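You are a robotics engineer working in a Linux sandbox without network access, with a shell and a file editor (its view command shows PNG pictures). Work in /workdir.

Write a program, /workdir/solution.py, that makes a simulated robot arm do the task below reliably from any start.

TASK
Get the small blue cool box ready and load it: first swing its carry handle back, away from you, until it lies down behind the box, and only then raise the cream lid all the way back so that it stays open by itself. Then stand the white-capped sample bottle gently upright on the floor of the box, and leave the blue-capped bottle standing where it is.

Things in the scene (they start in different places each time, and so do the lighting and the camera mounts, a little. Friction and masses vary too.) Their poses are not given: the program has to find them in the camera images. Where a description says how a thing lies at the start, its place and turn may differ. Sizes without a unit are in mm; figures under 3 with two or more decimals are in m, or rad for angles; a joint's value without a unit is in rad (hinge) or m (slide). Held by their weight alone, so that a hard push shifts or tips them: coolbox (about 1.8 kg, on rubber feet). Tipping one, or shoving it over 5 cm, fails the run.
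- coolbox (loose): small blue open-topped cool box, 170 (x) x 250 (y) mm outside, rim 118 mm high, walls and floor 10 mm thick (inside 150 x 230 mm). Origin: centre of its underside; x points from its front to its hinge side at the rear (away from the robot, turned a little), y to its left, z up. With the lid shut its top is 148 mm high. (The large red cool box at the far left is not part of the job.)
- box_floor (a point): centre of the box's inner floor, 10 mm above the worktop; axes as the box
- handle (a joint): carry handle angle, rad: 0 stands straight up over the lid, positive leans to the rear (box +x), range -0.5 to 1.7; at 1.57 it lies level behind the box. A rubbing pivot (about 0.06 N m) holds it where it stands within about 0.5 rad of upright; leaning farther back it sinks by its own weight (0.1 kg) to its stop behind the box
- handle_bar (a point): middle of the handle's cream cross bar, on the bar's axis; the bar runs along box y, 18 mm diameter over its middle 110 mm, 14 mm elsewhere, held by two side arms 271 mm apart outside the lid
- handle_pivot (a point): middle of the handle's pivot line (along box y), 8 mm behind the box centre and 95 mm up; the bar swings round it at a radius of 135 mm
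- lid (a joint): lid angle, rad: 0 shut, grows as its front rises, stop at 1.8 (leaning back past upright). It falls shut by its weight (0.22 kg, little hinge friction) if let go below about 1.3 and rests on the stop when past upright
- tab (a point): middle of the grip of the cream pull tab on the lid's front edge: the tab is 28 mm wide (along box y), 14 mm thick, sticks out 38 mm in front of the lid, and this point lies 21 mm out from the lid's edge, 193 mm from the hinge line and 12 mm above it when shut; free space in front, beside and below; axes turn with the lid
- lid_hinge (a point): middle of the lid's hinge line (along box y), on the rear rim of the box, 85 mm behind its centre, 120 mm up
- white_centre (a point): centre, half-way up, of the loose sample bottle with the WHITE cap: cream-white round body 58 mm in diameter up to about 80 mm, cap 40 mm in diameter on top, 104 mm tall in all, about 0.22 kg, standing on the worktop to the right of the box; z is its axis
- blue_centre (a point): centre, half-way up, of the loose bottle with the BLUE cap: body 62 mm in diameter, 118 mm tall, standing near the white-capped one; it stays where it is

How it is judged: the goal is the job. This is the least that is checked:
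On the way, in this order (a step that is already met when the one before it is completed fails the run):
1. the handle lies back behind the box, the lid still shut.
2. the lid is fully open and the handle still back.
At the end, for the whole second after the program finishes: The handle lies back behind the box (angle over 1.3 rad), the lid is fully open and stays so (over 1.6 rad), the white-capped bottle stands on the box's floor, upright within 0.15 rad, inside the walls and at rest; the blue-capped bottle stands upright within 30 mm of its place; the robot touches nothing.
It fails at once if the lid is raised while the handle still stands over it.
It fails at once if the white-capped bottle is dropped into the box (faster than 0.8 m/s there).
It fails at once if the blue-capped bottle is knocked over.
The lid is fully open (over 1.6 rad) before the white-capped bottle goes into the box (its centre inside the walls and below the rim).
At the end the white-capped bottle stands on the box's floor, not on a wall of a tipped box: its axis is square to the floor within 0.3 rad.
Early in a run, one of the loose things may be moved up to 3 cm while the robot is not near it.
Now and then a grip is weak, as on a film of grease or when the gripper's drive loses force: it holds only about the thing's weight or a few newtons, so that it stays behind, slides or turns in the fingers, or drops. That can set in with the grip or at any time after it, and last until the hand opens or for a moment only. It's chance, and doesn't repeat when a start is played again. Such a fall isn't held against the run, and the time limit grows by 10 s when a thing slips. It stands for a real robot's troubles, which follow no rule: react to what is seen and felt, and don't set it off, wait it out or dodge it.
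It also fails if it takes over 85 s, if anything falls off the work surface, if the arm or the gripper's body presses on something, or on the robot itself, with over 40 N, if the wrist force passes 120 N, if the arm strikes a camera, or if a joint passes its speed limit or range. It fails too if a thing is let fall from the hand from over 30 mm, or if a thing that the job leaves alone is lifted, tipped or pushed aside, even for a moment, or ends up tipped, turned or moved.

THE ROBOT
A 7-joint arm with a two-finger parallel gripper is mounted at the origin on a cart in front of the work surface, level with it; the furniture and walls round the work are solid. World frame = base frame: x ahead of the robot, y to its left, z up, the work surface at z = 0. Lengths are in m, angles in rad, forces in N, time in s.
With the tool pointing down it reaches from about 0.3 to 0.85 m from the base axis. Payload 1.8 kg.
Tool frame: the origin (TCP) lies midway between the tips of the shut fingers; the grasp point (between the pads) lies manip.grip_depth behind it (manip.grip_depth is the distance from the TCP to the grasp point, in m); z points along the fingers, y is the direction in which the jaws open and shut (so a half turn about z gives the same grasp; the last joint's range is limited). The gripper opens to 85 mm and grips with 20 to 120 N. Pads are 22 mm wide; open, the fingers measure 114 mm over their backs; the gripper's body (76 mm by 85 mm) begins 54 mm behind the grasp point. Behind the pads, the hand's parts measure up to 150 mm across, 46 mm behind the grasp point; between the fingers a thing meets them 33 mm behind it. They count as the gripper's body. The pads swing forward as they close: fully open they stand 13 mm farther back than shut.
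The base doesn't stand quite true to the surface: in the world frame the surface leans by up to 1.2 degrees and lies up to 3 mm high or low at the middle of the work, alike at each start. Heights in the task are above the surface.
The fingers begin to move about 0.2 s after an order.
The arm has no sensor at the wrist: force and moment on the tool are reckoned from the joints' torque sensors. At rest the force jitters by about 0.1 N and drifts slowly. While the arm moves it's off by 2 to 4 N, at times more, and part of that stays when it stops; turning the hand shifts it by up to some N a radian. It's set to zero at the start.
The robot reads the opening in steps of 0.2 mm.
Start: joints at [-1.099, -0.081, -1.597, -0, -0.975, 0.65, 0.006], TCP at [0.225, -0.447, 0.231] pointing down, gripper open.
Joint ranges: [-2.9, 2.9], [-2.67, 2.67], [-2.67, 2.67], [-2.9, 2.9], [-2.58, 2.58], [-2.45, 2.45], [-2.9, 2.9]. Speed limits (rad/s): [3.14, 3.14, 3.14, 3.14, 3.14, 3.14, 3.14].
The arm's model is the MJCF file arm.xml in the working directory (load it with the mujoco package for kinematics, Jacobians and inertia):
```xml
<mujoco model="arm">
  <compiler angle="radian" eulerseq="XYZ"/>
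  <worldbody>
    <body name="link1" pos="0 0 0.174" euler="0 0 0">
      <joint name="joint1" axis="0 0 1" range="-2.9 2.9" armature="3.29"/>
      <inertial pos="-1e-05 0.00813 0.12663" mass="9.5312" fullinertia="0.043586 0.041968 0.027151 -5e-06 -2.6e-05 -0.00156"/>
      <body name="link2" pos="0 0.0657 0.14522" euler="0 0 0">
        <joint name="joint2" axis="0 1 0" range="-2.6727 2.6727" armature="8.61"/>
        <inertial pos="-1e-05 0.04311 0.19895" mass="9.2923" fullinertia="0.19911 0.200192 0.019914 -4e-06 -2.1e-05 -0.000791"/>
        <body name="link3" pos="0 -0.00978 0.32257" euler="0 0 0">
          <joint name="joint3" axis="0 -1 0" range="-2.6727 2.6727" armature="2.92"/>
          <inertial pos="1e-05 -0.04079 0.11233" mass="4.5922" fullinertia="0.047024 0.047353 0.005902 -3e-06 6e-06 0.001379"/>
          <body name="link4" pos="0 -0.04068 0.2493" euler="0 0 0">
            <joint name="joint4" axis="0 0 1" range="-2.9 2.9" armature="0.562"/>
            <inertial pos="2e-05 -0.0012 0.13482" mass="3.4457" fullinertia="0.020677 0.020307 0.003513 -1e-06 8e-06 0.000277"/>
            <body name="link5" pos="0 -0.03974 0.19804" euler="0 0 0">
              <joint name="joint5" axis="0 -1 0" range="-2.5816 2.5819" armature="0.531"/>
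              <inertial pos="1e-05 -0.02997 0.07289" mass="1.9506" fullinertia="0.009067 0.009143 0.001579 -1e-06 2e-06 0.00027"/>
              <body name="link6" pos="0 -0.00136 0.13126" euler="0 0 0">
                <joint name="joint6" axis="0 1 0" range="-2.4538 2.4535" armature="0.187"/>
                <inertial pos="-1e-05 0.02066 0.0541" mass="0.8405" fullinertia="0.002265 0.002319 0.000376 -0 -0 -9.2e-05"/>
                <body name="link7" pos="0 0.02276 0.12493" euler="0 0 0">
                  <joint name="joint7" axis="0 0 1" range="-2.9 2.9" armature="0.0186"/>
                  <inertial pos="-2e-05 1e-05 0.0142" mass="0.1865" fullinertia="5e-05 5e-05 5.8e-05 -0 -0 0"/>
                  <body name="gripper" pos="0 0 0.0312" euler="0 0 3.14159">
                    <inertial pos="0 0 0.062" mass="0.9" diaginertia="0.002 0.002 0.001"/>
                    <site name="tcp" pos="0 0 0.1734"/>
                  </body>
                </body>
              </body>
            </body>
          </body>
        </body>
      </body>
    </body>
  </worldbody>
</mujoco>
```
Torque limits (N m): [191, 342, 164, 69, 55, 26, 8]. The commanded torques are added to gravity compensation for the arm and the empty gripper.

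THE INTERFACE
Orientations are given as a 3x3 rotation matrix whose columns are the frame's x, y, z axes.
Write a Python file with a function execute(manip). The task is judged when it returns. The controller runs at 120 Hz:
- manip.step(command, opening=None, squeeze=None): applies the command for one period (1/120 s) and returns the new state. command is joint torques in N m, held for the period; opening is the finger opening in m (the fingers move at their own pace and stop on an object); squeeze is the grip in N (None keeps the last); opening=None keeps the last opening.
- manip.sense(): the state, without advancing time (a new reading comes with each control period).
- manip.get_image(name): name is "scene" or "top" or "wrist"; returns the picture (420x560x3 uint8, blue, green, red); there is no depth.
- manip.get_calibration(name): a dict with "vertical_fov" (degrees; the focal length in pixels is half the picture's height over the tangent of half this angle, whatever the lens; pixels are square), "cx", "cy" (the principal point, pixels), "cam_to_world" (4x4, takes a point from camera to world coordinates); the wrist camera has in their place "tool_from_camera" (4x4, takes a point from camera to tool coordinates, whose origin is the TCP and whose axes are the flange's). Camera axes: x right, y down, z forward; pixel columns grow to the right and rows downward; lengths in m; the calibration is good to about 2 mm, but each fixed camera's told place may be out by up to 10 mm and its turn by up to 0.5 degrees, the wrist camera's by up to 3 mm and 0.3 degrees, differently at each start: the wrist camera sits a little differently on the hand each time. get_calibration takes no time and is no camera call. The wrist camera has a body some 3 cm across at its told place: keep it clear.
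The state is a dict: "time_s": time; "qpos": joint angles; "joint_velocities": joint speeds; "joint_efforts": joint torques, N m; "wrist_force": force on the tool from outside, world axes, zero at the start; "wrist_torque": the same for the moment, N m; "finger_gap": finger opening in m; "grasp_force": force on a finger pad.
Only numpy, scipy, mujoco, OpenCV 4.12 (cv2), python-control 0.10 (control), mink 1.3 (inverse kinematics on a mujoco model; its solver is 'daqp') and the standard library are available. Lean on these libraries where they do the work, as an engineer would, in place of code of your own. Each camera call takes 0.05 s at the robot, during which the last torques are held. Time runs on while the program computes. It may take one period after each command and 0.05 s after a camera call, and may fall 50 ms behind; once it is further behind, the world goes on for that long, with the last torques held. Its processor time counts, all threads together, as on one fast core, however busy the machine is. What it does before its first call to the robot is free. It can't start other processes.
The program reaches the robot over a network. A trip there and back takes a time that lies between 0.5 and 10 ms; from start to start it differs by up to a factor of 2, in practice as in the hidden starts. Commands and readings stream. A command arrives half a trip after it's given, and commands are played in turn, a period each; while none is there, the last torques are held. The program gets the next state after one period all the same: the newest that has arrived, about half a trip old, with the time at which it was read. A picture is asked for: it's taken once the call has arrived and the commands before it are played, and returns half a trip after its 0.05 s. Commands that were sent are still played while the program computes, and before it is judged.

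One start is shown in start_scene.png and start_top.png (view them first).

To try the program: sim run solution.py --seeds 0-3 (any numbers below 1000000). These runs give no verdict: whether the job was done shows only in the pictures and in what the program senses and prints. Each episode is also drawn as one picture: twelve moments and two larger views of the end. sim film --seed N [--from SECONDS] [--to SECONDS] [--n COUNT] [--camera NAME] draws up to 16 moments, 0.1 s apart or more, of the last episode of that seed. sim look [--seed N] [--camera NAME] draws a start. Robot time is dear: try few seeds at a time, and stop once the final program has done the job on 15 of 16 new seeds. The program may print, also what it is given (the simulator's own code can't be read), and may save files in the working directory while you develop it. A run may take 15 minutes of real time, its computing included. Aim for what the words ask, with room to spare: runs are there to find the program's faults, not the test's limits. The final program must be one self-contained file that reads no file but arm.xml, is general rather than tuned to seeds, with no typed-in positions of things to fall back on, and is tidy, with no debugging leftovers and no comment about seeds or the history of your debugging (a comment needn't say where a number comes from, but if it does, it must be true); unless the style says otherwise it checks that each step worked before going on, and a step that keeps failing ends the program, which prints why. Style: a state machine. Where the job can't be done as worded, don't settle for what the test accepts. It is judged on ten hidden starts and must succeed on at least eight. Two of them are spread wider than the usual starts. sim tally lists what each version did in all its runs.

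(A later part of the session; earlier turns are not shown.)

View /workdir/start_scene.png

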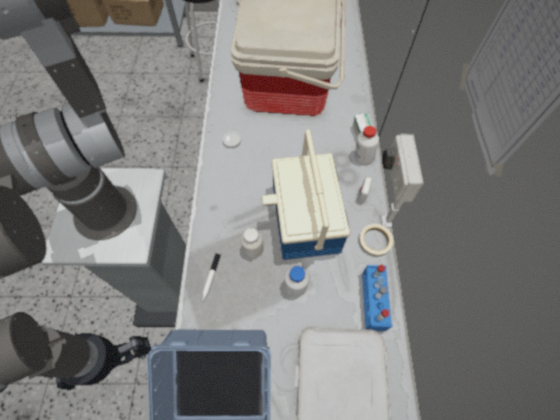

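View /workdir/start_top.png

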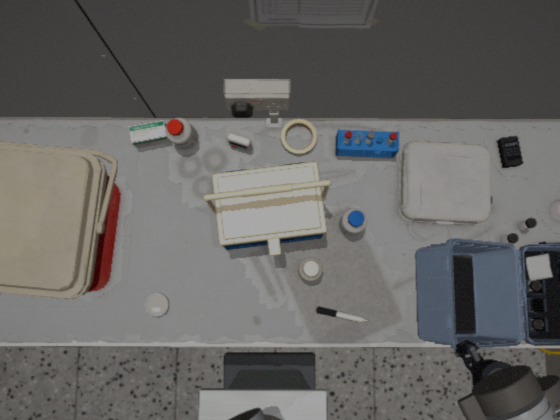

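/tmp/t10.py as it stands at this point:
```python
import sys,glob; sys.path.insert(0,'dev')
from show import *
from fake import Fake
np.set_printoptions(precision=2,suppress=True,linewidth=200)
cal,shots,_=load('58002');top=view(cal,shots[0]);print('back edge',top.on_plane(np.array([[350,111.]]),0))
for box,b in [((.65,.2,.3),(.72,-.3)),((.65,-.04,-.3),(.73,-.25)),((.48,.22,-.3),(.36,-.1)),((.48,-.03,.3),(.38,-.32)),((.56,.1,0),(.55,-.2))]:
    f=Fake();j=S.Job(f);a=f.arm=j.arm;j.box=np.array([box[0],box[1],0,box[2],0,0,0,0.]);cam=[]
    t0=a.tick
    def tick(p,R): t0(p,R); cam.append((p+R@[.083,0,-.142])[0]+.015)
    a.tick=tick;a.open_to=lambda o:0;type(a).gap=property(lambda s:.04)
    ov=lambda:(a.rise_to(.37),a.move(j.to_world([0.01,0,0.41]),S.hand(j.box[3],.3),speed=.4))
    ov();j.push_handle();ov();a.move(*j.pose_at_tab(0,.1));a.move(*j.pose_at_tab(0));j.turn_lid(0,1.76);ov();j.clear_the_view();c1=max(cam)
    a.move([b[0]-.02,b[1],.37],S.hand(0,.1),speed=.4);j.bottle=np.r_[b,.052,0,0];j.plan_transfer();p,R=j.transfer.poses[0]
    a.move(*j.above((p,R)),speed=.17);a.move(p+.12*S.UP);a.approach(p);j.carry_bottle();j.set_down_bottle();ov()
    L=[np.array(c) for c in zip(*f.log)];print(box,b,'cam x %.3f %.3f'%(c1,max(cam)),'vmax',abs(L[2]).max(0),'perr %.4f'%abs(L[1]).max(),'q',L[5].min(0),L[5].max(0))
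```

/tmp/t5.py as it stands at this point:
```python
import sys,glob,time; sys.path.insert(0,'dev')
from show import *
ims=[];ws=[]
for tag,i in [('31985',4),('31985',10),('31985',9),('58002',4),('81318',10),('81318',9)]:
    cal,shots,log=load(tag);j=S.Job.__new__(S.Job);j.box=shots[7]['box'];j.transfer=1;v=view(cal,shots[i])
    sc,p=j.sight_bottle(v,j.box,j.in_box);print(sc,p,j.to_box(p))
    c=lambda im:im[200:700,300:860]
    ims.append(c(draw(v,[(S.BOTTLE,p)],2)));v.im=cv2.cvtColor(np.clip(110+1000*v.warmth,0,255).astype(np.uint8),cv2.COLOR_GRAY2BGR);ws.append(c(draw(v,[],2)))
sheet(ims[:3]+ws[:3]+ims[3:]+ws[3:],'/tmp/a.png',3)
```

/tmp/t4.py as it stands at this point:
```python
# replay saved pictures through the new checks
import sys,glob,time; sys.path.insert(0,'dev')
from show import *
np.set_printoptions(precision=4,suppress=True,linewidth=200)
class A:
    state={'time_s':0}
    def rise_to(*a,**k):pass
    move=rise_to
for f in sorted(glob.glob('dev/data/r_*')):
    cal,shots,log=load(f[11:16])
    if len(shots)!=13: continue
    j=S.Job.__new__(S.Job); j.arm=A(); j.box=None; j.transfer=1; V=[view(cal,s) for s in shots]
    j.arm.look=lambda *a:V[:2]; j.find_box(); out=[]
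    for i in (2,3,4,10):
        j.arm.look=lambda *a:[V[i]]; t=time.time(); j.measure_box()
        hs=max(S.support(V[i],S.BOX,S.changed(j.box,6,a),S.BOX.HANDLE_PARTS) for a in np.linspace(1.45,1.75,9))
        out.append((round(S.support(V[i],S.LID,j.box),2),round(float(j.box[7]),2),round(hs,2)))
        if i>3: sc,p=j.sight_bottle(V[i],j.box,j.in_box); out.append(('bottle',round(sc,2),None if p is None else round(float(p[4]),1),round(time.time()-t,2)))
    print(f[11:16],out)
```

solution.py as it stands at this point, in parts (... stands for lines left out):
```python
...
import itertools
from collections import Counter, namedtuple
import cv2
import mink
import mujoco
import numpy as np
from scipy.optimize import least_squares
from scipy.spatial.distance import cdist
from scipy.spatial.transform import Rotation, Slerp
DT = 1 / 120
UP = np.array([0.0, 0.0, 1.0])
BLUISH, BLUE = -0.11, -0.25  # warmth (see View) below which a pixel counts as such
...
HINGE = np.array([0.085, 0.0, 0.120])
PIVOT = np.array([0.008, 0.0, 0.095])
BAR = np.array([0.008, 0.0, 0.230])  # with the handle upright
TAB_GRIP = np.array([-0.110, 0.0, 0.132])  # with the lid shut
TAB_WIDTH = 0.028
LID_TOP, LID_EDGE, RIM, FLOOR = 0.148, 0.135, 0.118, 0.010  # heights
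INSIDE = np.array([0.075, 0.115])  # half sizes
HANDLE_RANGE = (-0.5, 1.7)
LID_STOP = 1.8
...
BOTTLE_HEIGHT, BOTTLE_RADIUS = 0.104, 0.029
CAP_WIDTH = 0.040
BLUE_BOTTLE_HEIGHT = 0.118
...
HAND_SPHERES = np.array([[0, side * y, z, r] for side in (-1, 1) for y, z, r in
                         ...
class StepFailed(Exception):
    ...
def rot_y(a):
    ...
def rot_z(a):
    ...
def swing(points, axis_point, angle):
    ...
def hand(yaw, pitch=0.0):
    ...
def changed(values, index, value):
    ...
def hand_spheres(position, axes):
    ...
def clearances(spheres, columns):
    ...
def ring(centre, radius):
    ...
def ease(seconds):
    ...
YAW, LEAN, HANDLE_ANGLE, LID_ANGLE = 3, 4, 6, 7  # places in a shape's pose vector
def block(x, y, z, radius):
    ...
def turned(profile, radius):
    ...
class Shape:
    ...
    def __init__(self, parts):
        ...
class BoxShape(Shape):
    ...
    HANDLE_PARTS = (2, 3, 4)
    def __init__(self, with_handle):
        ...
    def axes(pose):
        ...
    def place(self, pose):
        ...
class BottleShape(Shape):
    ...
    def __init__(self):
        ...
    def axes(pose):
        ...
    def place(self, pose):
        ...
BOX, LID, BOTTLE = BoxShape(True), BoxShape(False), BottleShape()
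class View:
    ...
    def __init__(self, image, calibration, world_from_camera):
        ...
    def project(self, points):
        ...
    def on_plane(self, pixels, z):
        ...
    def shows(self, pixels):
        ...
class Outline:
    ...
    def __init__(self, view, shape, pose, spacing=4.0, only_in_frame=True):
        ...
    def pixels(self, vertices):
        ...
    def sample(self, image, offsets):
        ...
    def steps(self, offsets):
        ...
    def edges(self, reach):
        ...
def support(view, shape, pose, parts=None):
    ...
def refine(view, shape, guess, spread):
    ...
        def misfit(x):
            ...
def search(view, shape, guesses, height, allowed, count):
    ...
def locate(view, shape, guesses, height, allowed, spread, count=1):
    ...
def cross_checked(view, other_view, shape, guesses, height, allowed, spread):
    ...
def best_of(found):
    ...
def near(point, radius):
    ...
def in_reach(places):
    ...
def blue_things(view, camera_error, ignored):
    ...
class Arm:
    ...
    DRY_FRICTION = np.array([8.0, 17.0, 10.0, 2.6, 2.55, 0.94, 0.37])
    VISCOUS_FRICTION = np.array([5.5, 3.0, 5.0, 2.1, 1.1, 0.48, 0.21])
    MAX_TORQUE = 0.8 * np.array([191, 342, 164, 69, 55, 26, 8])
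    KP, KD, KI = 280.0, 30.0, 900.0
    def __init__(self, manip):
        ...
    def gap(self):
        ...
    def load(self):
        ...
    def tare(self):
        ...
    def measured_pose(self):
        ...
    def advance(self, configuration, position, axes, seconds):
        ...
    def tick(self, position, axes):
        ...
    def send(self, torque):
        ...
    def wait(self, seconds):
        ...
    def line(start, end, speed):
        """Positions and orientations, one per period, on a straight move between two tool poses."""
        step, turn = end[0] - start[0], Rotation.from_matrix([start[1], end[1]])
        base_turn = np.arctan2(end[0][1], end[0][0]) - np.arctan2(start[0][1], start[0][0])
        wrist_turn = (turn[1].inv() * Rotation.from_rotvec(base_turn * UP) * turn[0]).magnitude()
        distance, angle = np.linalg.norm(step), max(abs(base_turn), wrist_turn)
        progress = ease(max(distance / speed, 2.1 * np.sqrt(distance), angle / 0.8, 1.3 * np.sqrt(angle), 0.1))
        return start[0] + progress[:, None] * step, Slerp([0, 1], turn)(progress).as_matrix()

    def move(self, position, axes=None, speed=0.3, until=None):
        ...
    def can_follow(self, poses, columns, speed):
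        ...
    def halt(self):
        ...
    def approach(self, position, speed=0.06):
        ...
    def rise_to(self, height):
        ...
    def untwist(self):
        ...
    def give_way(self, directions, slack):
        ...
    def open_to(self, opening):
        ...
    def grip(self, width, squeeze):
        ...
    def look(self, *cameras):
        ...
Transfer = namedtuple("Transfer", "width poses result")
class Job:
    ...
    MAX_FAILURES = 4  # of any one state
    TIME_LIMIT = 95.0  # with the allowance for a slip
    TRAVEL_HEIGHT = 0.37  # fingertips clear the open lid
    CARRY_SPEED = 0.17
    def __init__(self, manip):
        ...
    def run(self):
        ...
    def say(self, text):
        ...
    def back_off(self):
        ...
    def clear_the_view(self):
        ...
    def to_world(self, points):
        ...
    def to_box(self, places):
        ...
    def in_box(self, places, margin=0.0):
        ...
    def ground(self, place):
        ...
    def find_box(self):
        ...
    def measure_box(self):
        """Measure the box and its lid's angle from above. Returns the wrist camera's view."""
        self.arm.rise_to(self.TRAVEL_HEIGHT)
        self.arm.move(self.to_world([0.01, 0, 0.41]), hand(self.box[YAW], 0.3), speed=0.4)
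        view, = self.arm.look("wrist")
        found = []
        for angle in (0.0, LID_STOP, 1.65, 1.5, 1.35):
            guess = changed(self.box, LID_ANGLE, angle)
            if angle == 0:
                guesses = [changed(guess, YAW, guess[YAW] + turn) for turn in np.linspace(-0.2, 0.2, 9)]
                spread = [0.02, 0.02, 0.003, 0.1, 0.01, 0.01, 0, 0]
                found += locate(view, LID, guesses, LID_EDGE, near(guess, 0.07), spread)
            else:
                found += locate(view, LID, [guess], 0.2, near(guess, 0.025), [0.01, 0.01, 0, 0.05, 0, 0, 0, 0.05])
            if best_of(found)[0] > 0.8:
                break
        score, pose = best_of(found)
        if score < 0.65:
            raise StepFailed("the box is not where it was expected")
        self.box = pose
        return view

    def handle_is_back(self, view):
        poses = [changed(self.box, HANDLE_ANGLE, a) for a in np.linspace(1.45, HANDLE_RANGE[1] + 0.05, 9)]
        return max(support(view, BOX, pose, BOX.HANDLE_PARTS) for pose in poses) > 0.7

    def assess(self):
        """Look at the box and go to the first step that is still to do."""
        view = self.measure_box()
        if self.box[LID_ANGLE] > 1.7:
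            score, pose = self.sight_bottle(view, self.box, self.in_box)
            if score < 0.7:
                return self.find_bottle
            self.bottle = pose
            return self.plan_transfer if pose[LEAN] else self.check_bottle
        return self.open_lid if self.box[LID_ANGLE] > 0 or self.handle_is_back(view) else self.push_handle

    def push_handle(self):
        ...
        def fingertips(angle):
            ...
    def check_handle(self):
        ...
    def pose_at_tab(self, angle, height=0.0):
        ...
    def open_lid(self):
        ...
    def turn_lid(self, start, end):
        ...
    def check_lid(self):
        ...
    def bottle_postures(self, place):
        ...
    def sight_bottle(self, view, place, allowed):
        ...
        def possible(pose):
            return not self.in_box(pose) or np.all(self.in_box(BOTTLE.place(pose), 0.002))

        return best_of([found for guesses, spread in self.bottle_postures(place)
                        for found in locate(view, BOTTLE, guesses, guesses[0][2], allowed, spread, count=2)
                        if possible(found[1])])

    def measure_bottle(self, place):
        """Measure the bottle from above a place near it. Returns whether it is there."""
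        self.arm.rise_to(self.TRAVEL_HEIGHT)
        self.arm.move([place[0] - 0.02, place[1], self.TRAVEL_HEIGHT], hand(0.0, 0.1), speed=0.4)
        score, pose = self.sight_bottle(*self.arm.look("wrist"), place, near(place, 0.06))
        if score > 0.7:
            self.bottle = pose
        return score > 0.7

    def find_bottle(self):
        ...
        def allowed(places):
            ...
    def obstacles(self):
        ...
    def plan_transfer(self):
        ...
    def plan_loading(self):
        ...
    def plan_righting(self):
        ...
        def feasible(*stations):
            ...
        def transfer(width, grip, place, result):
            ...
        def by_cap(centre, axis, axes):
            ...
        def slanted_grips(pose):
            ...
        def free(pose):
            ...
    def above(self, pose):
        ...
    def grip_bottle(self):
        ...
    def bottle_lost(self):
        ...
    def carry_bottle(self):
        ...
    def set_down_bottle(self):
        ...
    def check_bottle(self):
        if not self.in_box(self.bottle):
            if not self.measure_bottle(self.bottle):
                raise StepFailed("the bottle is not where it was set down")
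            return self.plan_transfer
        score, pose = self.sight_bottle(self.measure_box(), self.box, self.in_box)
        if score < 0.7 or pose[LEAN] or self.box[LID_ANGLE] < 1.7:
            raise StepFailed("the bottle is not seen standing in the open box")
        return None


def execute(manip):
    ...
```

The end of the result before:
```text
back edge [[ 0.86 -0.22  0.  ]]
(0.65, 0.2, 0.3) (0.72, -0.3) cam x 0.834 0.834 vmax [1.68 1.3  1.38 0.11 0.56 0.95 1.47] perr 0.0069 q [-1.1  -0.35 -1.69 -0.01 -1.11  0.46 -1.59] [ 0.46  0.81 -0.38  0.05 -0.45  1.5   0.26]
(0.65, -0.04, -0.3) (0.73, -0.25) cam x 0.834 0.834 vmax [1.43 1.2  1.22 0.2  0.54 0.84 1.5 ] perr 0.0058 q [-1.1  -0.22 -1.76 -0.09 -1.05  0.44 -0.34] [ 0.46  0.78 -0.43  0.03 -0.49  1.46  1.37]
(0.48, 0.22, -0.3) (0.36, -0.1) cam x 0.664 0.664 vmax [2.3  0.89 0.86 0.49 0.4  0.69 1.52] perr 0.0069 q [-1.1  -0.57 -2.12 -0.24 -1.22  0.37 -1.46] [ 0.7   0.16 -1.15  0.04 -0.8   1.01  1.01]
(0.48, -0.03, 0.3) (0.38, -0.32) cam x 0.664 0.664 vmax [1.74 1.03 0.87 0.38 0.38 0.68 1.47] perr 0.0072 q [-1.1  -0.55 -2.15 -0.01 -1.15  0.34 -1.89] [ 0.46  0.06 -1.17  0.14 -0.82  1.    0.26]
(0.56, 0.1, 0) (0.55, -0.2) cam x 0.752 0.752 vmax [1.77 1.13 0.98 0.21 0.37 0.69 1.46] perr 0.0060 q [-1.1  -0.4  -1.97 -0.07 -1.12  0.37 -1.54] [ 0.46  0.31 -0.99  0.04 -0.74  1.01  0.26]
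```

```bash
cd /workdir; python - <<'E'
s=open('solution.py').read()
a="        progress = ease(max(distance / speed"
assert s.count(a)==1
s=s.replace(a,"        speed = min(speed, 0.85 * np.linalg.norm(start[0][:2] + step[:2] / 2))  # slower when close to the base\n"+a)
open('solution.py','w').write(s)
E
python /tmp/t10.py | cut -c1-110; md5sum solution.py; sim run solution.py --seeds 101-104
```

```text
back edge [[ 0.86 -0.22  0.  ]]
(0.65, 0.2, 0.3) (0.72, -0.3) cam x 0.834 0.834 vmax [1.64 1.3  1.38 0.11 0.56 0.95 1.47] perr 0.0069 q [-1.1 
(0.65, -0.04, -0.3) (0.73, -0.25) cam x 0.834 0.834 vmax [1.43 1.2  1.22 0.2  0.54 0.84 1.5 ] perr 0.0058 q [-
(0.48, 0.22, -0.3) (0.36, -0.1) cam x 0.664 0.664 vmax [1.95 0.86 0.86 0.49 0.34 0.69 1.52] perr 0.0058 q [-1.
(0.48, -0.03, 0.3) (0.38, -0.32) cam x 0.664 0.664 vmax [1.69 1.03 0.87 0.38 0.38 0.68 1.43] perr 0.0070 q [-1
(0.56, 0.1, 0) (0.55, -0.2) cam x 0.752 0.752 vmax [1.7  1.13 0.98 0.2  0.37 0.69 1.46] perr 0.0060 q [-1.1  -
c400b76b075cc825890339eb7da868c7  solution.py
seed 101: ran (36.85 s, 1.68 s of it while the program computed)
  peaks (forces smoothed over 0.04 s; joint_speed as a share of its limit): {'wrist_N': 5.43, 'joint_speed': 0.49}
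  printed:
      0.00 s  find_box
      0.31 s  assess
      3.35 s  push_handle
      8.69 s  check_handle
     10.61 s  open_lid
     18.64 s  check_lid
     20.20 s  find_bottle
     23.57 s  plan_transfer
     23.57 s  grip_bottle
     27.80 s  carry_bottle
     30.08 s  set_down_bottle
     33.87 s  check_bottle
     35.12 s  done: handle back, lid open, bottle standing in the box
seed 102: ran (39.04 s, 1.65 s of it while the program computed)
  peaks (forces smoothed over 0.04 s; joint_speed as a share of its limit): {'wrist_N': 7.13, 'joint_speed': 0.57}
  printed:
      0.00 s  find_box
      0.31 s  assess
      3.73 s  push_handle
      9.12 s  check_handle
     11.07 s  open_lid
     19.09 s  check_lid
     20.69 s  find_bottle
     23.78 s  plan_transfer
     23.78 s  grip_bottle
     28.93 s  carry_bottle
     32.35 s  set_down_bottle
     36.08 s  check_bottle
     37.33 s  done: handle back, lid open, bottle standing in the box
seed 103: ran (37.87 s, 1.68 s of it while the program computed)
  peaks (forces smoothed over 0.04 s; joint_speed as a share of its limit): {'wrist_N': 7.41, 'joint_speed': 0.48}
  printed:
      0.00 s  find_box
      0.31 s  assess
      3.33 s  push_handle
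      8.66 s  check_handle
     10.58 s  open_lid
     18.61 s  check_lid
     20.18 s  find_bottle
     23.52 s  plan_transfer
     23.52 s  grip_bottle
     28.30 s  carry_bottle
     31.04 s  set_down_bottle
     34.90 s  check_bottle
     36.14 s  done: handle back, lid open, bottle standing in the box
seed 104: ran (37.9 s, 1.75 s of it while the program computed)
  peaks (forces smoothed over 0.04 s; joint_speed as a share of its limit): {'wrist_N': 6.39, 'joint_speed': 0.52}
  printed:
      0.00 s  find_box
      0.31 s  assess
      3.37 s  push_handle
      8.72 s  check_handle
     10.63 s  open_lid
     18.68 s  check_lid
     20.24 s  find_bottle
     23.59 s  plan_transfer
     23.59 s  grip_bottle
     28.71 s  carry_bottle
     31.24 s  set_down_bottle
     34.92 s  check_bottle
     36.17 s  done: handle back, lid open, bottle standing in the box
seed 101 drawn, picture: /workdir/pics/film_28_101.png
seed 102 drawn, picture: /workdir/pics/film_28_102.png
seed 103 drawn, picture: /workdir/pics/film_28_103.png
seed 104 drawn, picture: /workdir/pics/film_28_104.png
4 run
```

```bash
cd /workdir; cat > dev/ends.py <<'E'
import sys,glob,cv2,numpy as np
rows=[]
for s in sys.argv[1:]:
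    f=max(glob.glob(f'/workdir/pics/film_*_{s}.png'),key=lambda f:int(f.split('_')[1])); im=cv2.imread(f)
    top=np.hstack([im[0:225,0:300],im[0:225,900:1200]]); bot=np.hstack([im[225:450,600:900],im[450:675,900:1200]])
    r=np.hstack([np.vstack([top,bot]),im[675:]]); cv2.putText(r,s,(620,440),0,1,(0,255,255),2); rows.append(r)
cv2.imwrite('/tmp/a.png',np.vstack(rows))
E
python dev/ends.py 101 102 103 104
```

View /tmp/a.png

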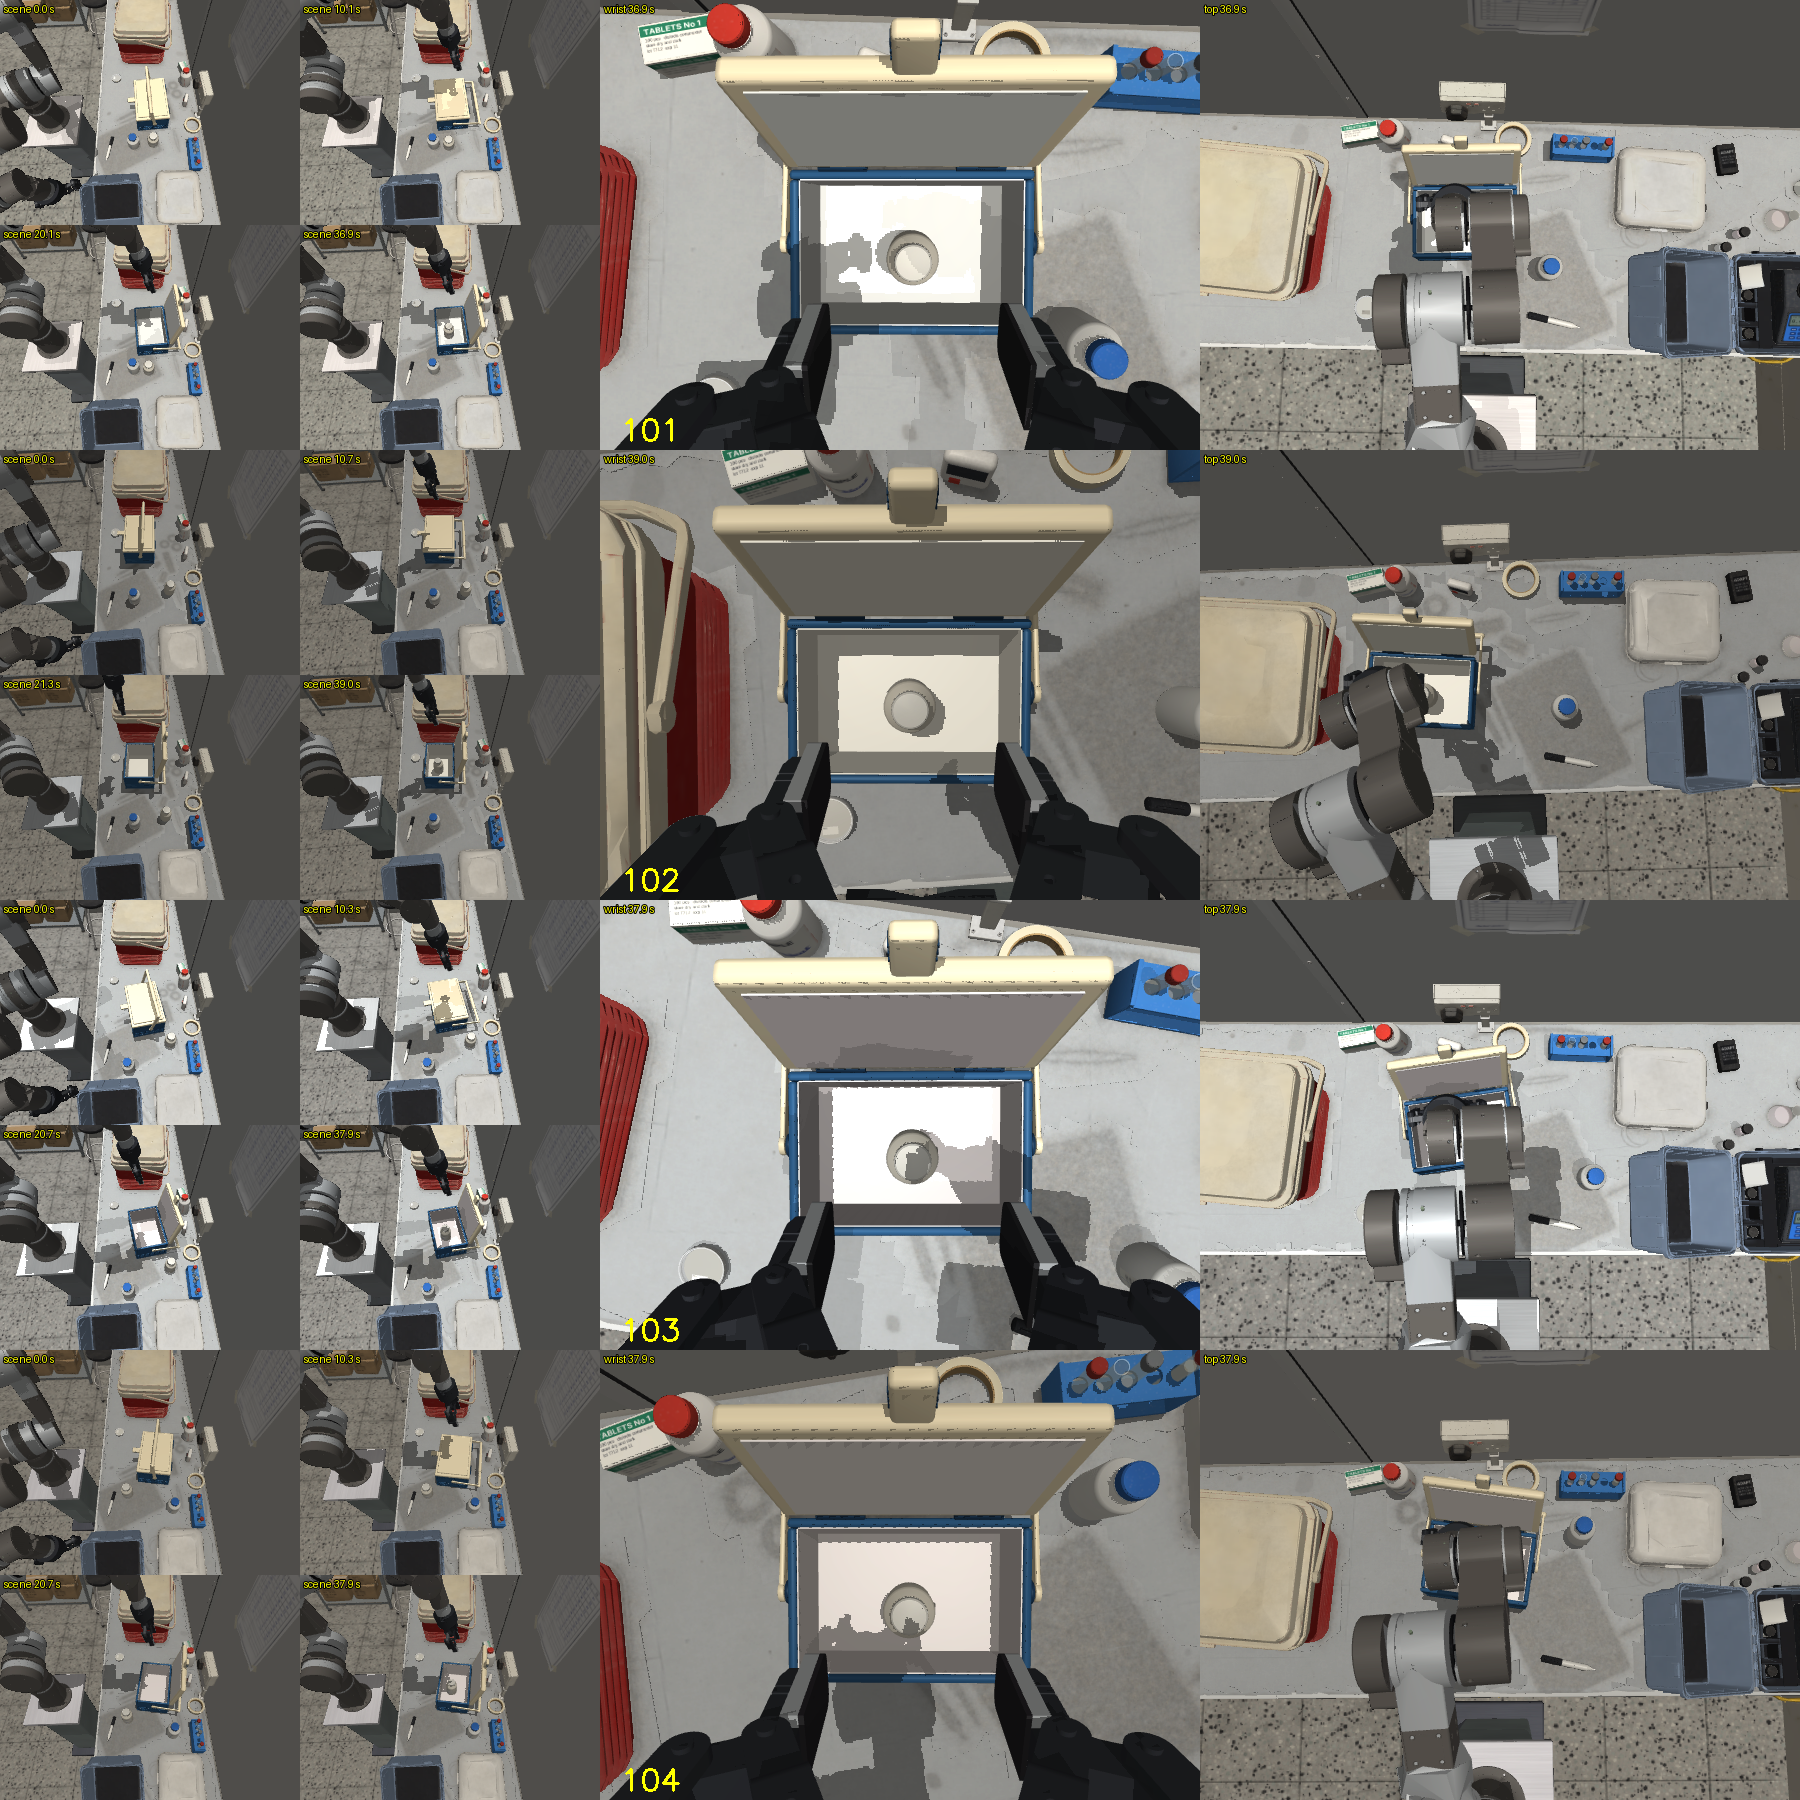

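```bash
cd /workdir; python - <<'E'
s=open('solution.py').read()
def rep(a,b,n=1):
    global s
    assert s.count(a)==n,a
    s=s.replace(a,b)
rep("np.linspace(1.45, HANDLE_RANGE[1] + 0.05, 9)","np.linspace(1.38, HANDLE_RANGE[1] + 0.05, 11)")
rep("for pose in poses) > 0.7","for pose in poses) > 0.55")
rep("        if score < 0.65:","        if score < 0.62:")
rep('''            score, pose = self.sight_bottle(view, self.box, self.in_box)
            if score < 0.7:
''','''            pose = self.bottle_in_box(view)
            if pose is None:
''')
rep('''        score, pose = self.sight_bottle(self.measure_box(), self.box, self.in_box)
        if score < 0.7 or pose[LEAN]''','''        pose = self.bottle_in_box(self.measure_box())
        if pose is None or pose[LEAN]''')
rep('''    def measure_bottle(''','''    def bottle_in_box(self, view):
        """The bottle's pose if it is in the box, else None. Standing, its rings are hard to mistake."""
        score, pose = self.sight_bottle(view, self.box, self.in_box)
        return pose if pose is not None and score > (0.7 if pose[LEAN] else 0.55) else None

    def measure_bottle(''')
open('solution.py','w').write(s)
E
sed -i 's/np.linspace(1.45,1.75,9)/np.linspace(1.38,1.75,11)/' /tmp/t4.py; python /tmp/t4.py | cut -c1-60; python -m pyflakes solution.py 2>/dev/null; sed -n 335,690p solution.py
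```

```text
09207 [(0.93, 0.0, 0.15), (0.92, 0.0, 1.0), (0.93, 1.81, 0.9
36102 [(0.94, 0.0, 0.16), (0.88, 0.0, 0.92), (0.96, 1.81, 0.
58002 [(0.92, 0.0, 0.14), (0.9, 0.0, 1.0), (0.95, 1.82, 0.95
78290 [(0.91, 0.0, 0.19), (0.91, 0.0, 0.98), (0.95, 1.82, 0.
81318 [(0.9, 0.0, 0.1), (0.91, 0.0, 0.97), (0.99, 1.81, 0.82
93584 [(0.93, 0.0, 0.12), (0.9, 0.0, 0.97), (0.96, 1.8, 0.82
95400 [(0.95, 0.0, 0.14), (0.92, 0.0, 0.87), (0.94, 1.81, 0.
    found = []
    for score, pose in locate(view, shape, guesses, height, allowed, spread, count=3):
        again = locate(other_view, shape, [pose], height, near(pose, 0.035), spread)
        found.append(((score + best_of(again)[0]) / 2, pose))
    return found


def best_of(found):
    return max(found, key=lambda pair: pair[0], default=(0.0, None))


def near(point, radius):
    return lambda places: np.linalg.norm(places - point[:2], axis=-1) < radius


def in_reach(places):
    distance = np.linalg.norm(places, axis=-1)
    return (distance > 0.3) & (distance < 0.85) & (places[..., 0] > 0.25)


def blue_things(view, camera_error, ignored):
    """Columns for the blue things in the top view: the other bottle and any larger clutter."""
    columns = [np.empty((0, 3))]
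    count, labels, stats, centres = cv2.connectedComponentsWithStats((view.warmth < BLUISH).astype(np.uint8))
    for k in range(1, count):
        middle = view.on_plane(centres[k], BLUE_BOTTLE_HEIGHT) + camera_error
        area = stats[k, cv2.CC_STAT_AREA] / view.project(middle)[1] ** 2
        if area < 0.0006 or ignored(middle):
            continue
        if area > 0.004:
            height = 0.25 if area > 0.03 else 0.11  # the larger, the taller it is taken to be
            points = view.on_plane(np.argwhere(labels == k)[::9, ::-1].astype(float), height / 2) + camera_error
            columns.append(points + UP * height / 2)
        elif np.median(view.warmth[labels == k]) < BLUE:  # the size and colour of the blue cap
            columns.append(ring(middle, 0.028))
    return np.vstack(columns)


# ---------------------------------------------------------------------------------- motion

class Arm:
    """Follows tool poses: differential IK feeds a computed-torque joint controller."""

    DRY_FRICTION = np.array([8.0, 17.0, 10.0, 2.6, 2.55, 0.94, 0.37])
    VISCOUS_FRICTION = np.array([5.5, 3.0, 5.0, 2.1, 1.1, 0.48, 0.21])
    MAX_TORQUE = 0.8 * np.array([191, 342, 164, 69, 55, 26, 8])
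    KP, KD, KI = 280.0, 30.0, 900.0

    def __init__(self, manip):
        self.model = mujoco.MjModel.from_xml_path("arm.xml")
        self.model.opt.gravity[:] = 0  # the robot compensates gravity itself
        self.data = mujoco.MjData(self.model)
        self.manip = manip
        self.state = manip.sense()
        self.reference = mink.Configuration(self.model, self.state["qpos"])
        self.tool_task = mink.FrameTask("tcp", "site", position_cost=1.0, orientation_cost=0.5)
        self.posture_task = mink.PostureTask(self.model, cost=[1e-3, 1e-2, 1e-2, 3e-2, 1e-2, 1e-2, 1e-3], gain=0.02)
        self.posture_task.set_target(self.state["qpos"])
        self.limits = [mink.ConfigurationLimit(self.model, min_distance_from_limits=0.08),
                       mink.VelocityLimit(self.model, {f"joint{i + 1}": 2.3 for i in range(7)})]
        self.velocity, self.integral = np.zeros(7), np.zeros(7)
        self.position, self.axes = self.measured_pose()
        self.opening, self.squeeze = 0.085, 20.0
        self.force, self.force_zero = np.zeros(3), np.zeros(3)

    @property
    def gap(self):
        return self.state["finger_gap"]

    @property
    def load(self):
        """Smoothed force on the tool since the last tare."""
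        return self.force - self.force_zero

    def tare(self):
        self.force_zero = self.force.copy()

    def measured_pose(self):
        self.data.qpos[:] = self.state["qpos"]
        mujoco.mj_kinematics(self.model, self.data)
        return self.data.site_xpos[0].copy(), self.data.site_xmat[0].reshape(3, 3).copy()

    def advance(self, configuration, position, axes, seconds):
        """One step of inverse kinematics; returns the joint speeds."""
        self.tool_task.set_target(mink.SE3.from_rotation_and_translation(mink.SO3.from_matrix(axes), position))
        velocity = mink.solve_ik(configuration, [self.tool_task, self.posture_task], seconds, "daqp",
                                 damping=1e-5, limits=self.limits)
        configuration.integrate_inplace(velocity, seconds)
        return velocity

    def tick(self, position, axes):
        """Spend one control period heading for this tool pose."""
        self.position, self.axes = np.array(position, float), axes
        error = self.reference.q - self.velocity * DT - self.state["qpos"]
        velocity = self.advance(self.reference, self.position, axes, DT)
        acceleration = np.clip((velocity - self.velocity) / DT, -12, 12)
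        acceleration += self.KP * error + self.KD * (self.velocity - self.state["joint_velocities"])
        self.velocity = velocity

        self.data.qpos[:], self.data.qvel[:] = self.state["qpos"], velocity
        mujoco.mj_forward(self.model, self.data)
        torque, growth = np.zeros(7), np.zeros(7)
        mujoco.mj_mulM(self.model, self.data, torque, acceleration)
        mujoco.mj_mulM(self.model, self.data, growth, self.KI * DT * error)
        self.integral = np.clip(self.integral + growth, -0.5 * self.DRY_FRICTION, 0.5 * self.DRY_FRICTION)
        torque += self.data.qfrc_bias + self.integral + self.VISCOUS_FRICTION * velocity
        torque += 0.9 * self.DRY_FRICTION * np.tanh((velocity + 4 * error) / 0.02)
        self.send(np.clip(torque, -self.MAX_TORQUE, self.MAX_TORQUE))

    def send(self, torque):
        self.state = self.manip.step(torque, self.opening, self.squeeze)
        self.force += 0.3 * (self.state["wrist_force"] - self.force)

    def wait(self, seconds):
        for _ in range(round(seconds / DT)):
            self.tick(self.position, self.axes)

    @staticmethod
    def line(start, end, speed):
        """Positions and orientations, one per period, on a straight move between two tool poses."""
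        step, turn = end[0] - start[0], Rotation.from_matrix([start[1], end[1]])
        base_turn = np.arctan2(end[0][1], end[0][0]) - np.arctan2(start[0][1], start[0][0])
        wrist_turn = (turn[1].inv() * Rotation.from_rotvec(base_turn * UP) * turn[0]).magnitude()
        distance, angle = np.linalg.norm(step), max(abs(base_turn), wrist_turn)
        speed = min(speed, 0.85 * np.linalg.norm(start[0][:2] + step[:2] / 2))  # slower when close to the base
        progress = ease(max(distance / speed, 2.1 * np.sqrt(distance), angle / 0.8, 1.3 * np.sqrt(angle), 0.1))
        return start[0] + progress[:, None] * step, Slerp([0, 1], turn)(progress).as_matrix()

    def move(self, position, axes=None, speed=0.3, until=None):
        """Go in a straight line at this mean speed. Returns True if `until` stopped it early."""
        end = np.asarray(position), self.axes if axes is None else axes
        for pose in zip(*self.line((self.position, self.axes), end, speed)):
            self.tick(*pose)
            if until is not None and until():
                self.halt()
                return True
        return False

    def can_follow(self, poses, columns, speed):
        """Rehearse moves through these tool poses: within the joints' means and clear of everything?"""
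        trial, stride = mink.Configuration(self.model, self.reference.q), 6
        for start, end in zip([(self.position, self.axes)] + poses, poses):
            for position, axes in zip(*(values[::stride] for values in self.line(start, end, speed))):
                velocity = self.advance(trial, position, axes, stride * DT)
                links = trial.data.xpos[4:7]
                wrist = np.c_[np.vstack([links, (links[1:] + links[:-1]) / 2]), np.full(5, 0.09)]
                spheres = np.vstack([hand_spheres(position, axes), wrist])
                from_base = np.linalg.norm(spheres[:, :2], axis=1)
                strained = np.abs(velocity).max() > 1.8 or np.linalg.norm(trial.data.site_xpos[0] - position) > 0.004
                too_far = np.any(from_base + spheres[:, 3] > 0.86)
                at_own_base = np.any((from_base - spheres[:, 3] < 0.13) & (spheres[:, 2] < 0.42))
                if strained or too_far or at_own_base or clearances(spheres, columns).min() < 0.004:
                    return False
        return True

    def halt(self):
        """Brake quickly along the present direction of travel."""
        jacobian = np.zeros((3, 7))
        mujoco.mj_jacSite(self.model, self.data, jacobian, None, 0)
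        velocity = jacobian @ self.velocity
        for share in np.linspace(1, 0, 2 + int(np.linalg.norm(velocity) / (4.0 * DT)))[1:]:
            self.tick(self.position + share * velocity * DT, self.axes)

    def approach(self, position, speed=0.06):
        """Move slowly near things; at an unexpected contact, ease off and give up."""
        self.tare()
        direction = (position - self.position) / max(np.linalg.norm(position - self.position), 1e-6)
        if self.move(position, speed=speed, until=lambda: np.linalg.norm(self.load) > 12.0):
            self.move(self.measured_pose()[0] - 0.004 * direction)
            raise StepFailed("the hand met something unexpected")

    def rise_to(self, height):
        if self.position[2] < height - 0.001:
            self.move(changed(self.position, 2, height))

    def untwist(self):
        """Turn the last joint back from its limit, so that the next turn goes the right way round."""
        twist = self.reference.q[6]
        if abs(twist) > 2.0:
            self.move(self.position, self.axes @ rot_z(np.sign(twist) * 1.5 - twist))

    def give_way(self, directions, slack):
        """This period's displacement that relieves the load beyond `slack` N along each direction."""
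        load = directions @ self.load
        return np.clip(0.003 * (load - np.clip(load, -slack, slack)), -0.03, 0.03) @ directions * DT

    def open_to(self, opening):
        self.opening = opening
        for _ in range(round(1.2 / DT)):
            if abs(self.gap - opening) < 0.003:
                break
            self.wait(DT)

    def grip(self, width, squeeze):
        """Close on something of this width, the hand yielding so as not to push it about."""
        self.wait(0.15)
        self.tare()
        self.opening, self.squeeze = 0.0, squeeze
        for _ in range(round(0.9 / DT)):
            self.tick(self.position + self.give_way(self.axes.T[1:], 1.5), self.axes)
        if abs(self.gap - width) > 0.005:
            raise StepFailed(f"the fingers closed to {self.gap * 1000:.0f} mm instead of {width * 1000:.0f} mm")
        if self.state["grasp_force"] < squeeze / 2:
            raise StepFailed("the grip is weak")

    def look(self, *cameras):
        """Come to rest and take pictures. The joints' friction holds the arm meanwhile."""
        self.wait(0.2)
        self.send(np.zeros(7))
        views = []
        for name in cameras:
            image, calibration = self.manip.get_image(name), self.manip.get_calibration(name)
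            self.state = self.manip.sense()
            if name == "wrist":
                tool = np.eye(4)
                tool[:3, 3], tool[:3, :3] = self.measured_pose()
                camera = tool @ np.asarray(calibration["tool_from_camera"])
            else:
                camera = np.asarray(calibration["cam_to_world"])
            views.append(View(image, calibration, camera))
        return views


# ---------------------------------------------------------------------------------- the job

# How to move the bottle: its width where gripped, tool poses from the grip to the set-down,
# and the pose in which that leaves it.
Transfer = namedtuple("Transfer", "width poses result")


class Job:
    """The state machine. Each state is a method that returns the next state, or None when done.

    find_box > assess > push_handle > check_handle > open_lid > check_lid > find_bottle >
    plan_transfer > grip_bottle > carry_bottle > set_down_bottle > check_bottle

    A state that fails raises StepFailed. The hand then backs off, and `assess` works out from
    a fresh look where to resume.
    """

    MAX_FAILURES = 4  # of any one state
    TIME_LIMIT = 95.0  # with the allowance for a slip
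    TRAVEL_HEIGHT = 0.37  # fingertips clear the open lid
    CARRY_SPEED = 0.17

    def __init__(self, manip):
        self.arm = Arm(manip)
        self.box = None  # pose, see BoxShape
        self.bottle = None  # pose, see BottleShape
        self.bottle_home = None  # where it first stood: ground known to be free
        self.false_bottles = []  # places that proved empty on a closer look
        self.clutter = np.empty((0, 3))  # columns to keep the hand away from
        self.bumps = []  # more of them, where the fingers met something
        self.transfer = None

    def run(self):
        state, failures = self.find_box, Counter()
        while state is not None:
            if self.arm.state["time_s"] > self.TIME_LIMIT:
                self.say(f"giving up: out of time before {state.__name__}")
                return
            self.say(state.__name__)
            try:
                state = state()
            except StepFailed as failure:
                failures[state] += 1
                self.say(f"{state.__name__} failed: {failure}")
                self.back_off()
                if failures[state] >= self.MAX_FAILURES:
                    self.say(f"giving up: {state.__name__} failed {failures[state]} times, last because {failure}")
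                    return
                lost_box = state == self.find_box or (state == self.assess and self.box[LID_ANGLE] == 0)
                state = self.find_box if lost_box else self.assess
        self.say("done: handle back, lid open, bottle standing in the box")

    def say(self, text):
        print(f"{self.arm.state['time_s']:6.2f} s  {text}")

    def back_off(self):
        self.arm.open_to(max(0.06, min(self.arm.gap + 0.015, 0.08)))
        self.arm.rise_to(self.TRAVEL_HEIGHT)
        self.arm.untwist()

    def clear_the_view(self):
        """Hold the hand high and to the left, out of the fixed cameras' way."""
        self.arm.rise_to(self.TRAVEL_HEIGHT)
        self.arm.move(rot_z(0.45) @ [0.48, 0, 0.45], hand(0.2), speed=0.4)

    # ---- the box's frame

    def to_world(self, points):
        return np.asarray(points) @ BOX.axes(self.box).T + self.box[:3]

    def to_box(self, places):
        """Box-frame (x, y) of world places."""
        return (places[..., :2] - self.box[:2]) @ rot_z(self.box[YAW])[:2, :2]

    def in_box(self, places, margin=0.0):
        return np.all(np.abs(self.to_box(places)) < INSIDE + margin, axis=-1)

    def ground(self, place):
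        """The point on the worktop, or on the box's floor, at this place."""
        return changed(np.r_[place[:2], 0], 2, self.to_world([*self.to_box(place), FLOOR * self.in_box(place)])[2])

    # ---- handle and lid

    def find_box(self):
        """Find the shut box roughly with the fixed cameras."""
        if self.box is not None:
            self.clear_the_view()
        top, scene = self.arm.look("top", "scene")
        below_camera = top.on_plane(top.centre, 0.0)
        guesses = [np.r_[below_camera, yaw, 0, 0, 0, 0] for yaw in np.linspace(-0.7, 0.7, 21)]
        spread = [0.02, 0.02, 0, 0.1, 0, 0, 0, 0]
        score, pose = best_of(cross_checked(top, scene, LID, guesses, LID_EDGE, in_reach, spread))
        if score < 0.45:
            raise StepFailed("the box is not in sight")
        self.box = pose
        return self.assess

    def measure_box(self):
        """Measure the box and its lid's angle from above. Returns the wrist camera's view."""
        self.arm.rise_to(self.TRAVEL_HEIGHT)
        self.arm.move(self.to_world([0.01, 0, 0.41]), hand(self.box[YAW], 0.3), speed=0.4)
        view, = self.arm.look("wrist")
        found = []
        for angle in (0.0, LID_STOP, 1.65, 1.5, 1.35):
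            guess = changed(self.box, LID_ANGLE, angle)
            if angle == 0:
                guesses = [changed(guess, YAW, guess[YAW] + turn) for turn in np.linspace(-0.2, 0.2, 9)]
                spread = [0.02, 0.02, 0.003, 0.1, 0.01, 0.01, 0, 0]
                found += locate(view, LID, guesses, LID_EDGE, near(guess, 0.07), spread)
            else:
                found += locate(view, LID, [guess], 0.2, near(guess, 0.025), [0.01, 0.01, 0, 0.05, 0, 0, 0, 0.05])
            if best_of(found)[0] > 0.8:
                break
        score, pose = best_of(found)
        if score < 0.62:
            raise StepFailed("the box is not where it was expected")
        self.box = pose
        return view

    def handle_is_back(self, view):
        poses = [changed(self.box, HANDLE_ANGLE, a) for a in np.linspace(1.38, HANDLE_RANGE[1] + 0.05, 11)]
        return max(support(view, BOX, pose, BOX.HANDLE_PARTS) for pose in poses) > 0.55

    def assess(self):
        """Look at the box and go to the first step that is still to do."""
        view = self.measure_box()
        if self.box[LID_ANGLE] > 1.7:
            pose = self.bottle_in_box(view)
            if pose is None:
                return self.find_bottle
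            self.bottle = pose
            return self.plan_transfer if pose[LEAN] else self.check_bottle
        return self.open_lid if self.box[LID_ANGLE] > 0 or self.handle_is_back(view) else self.push_handle
```

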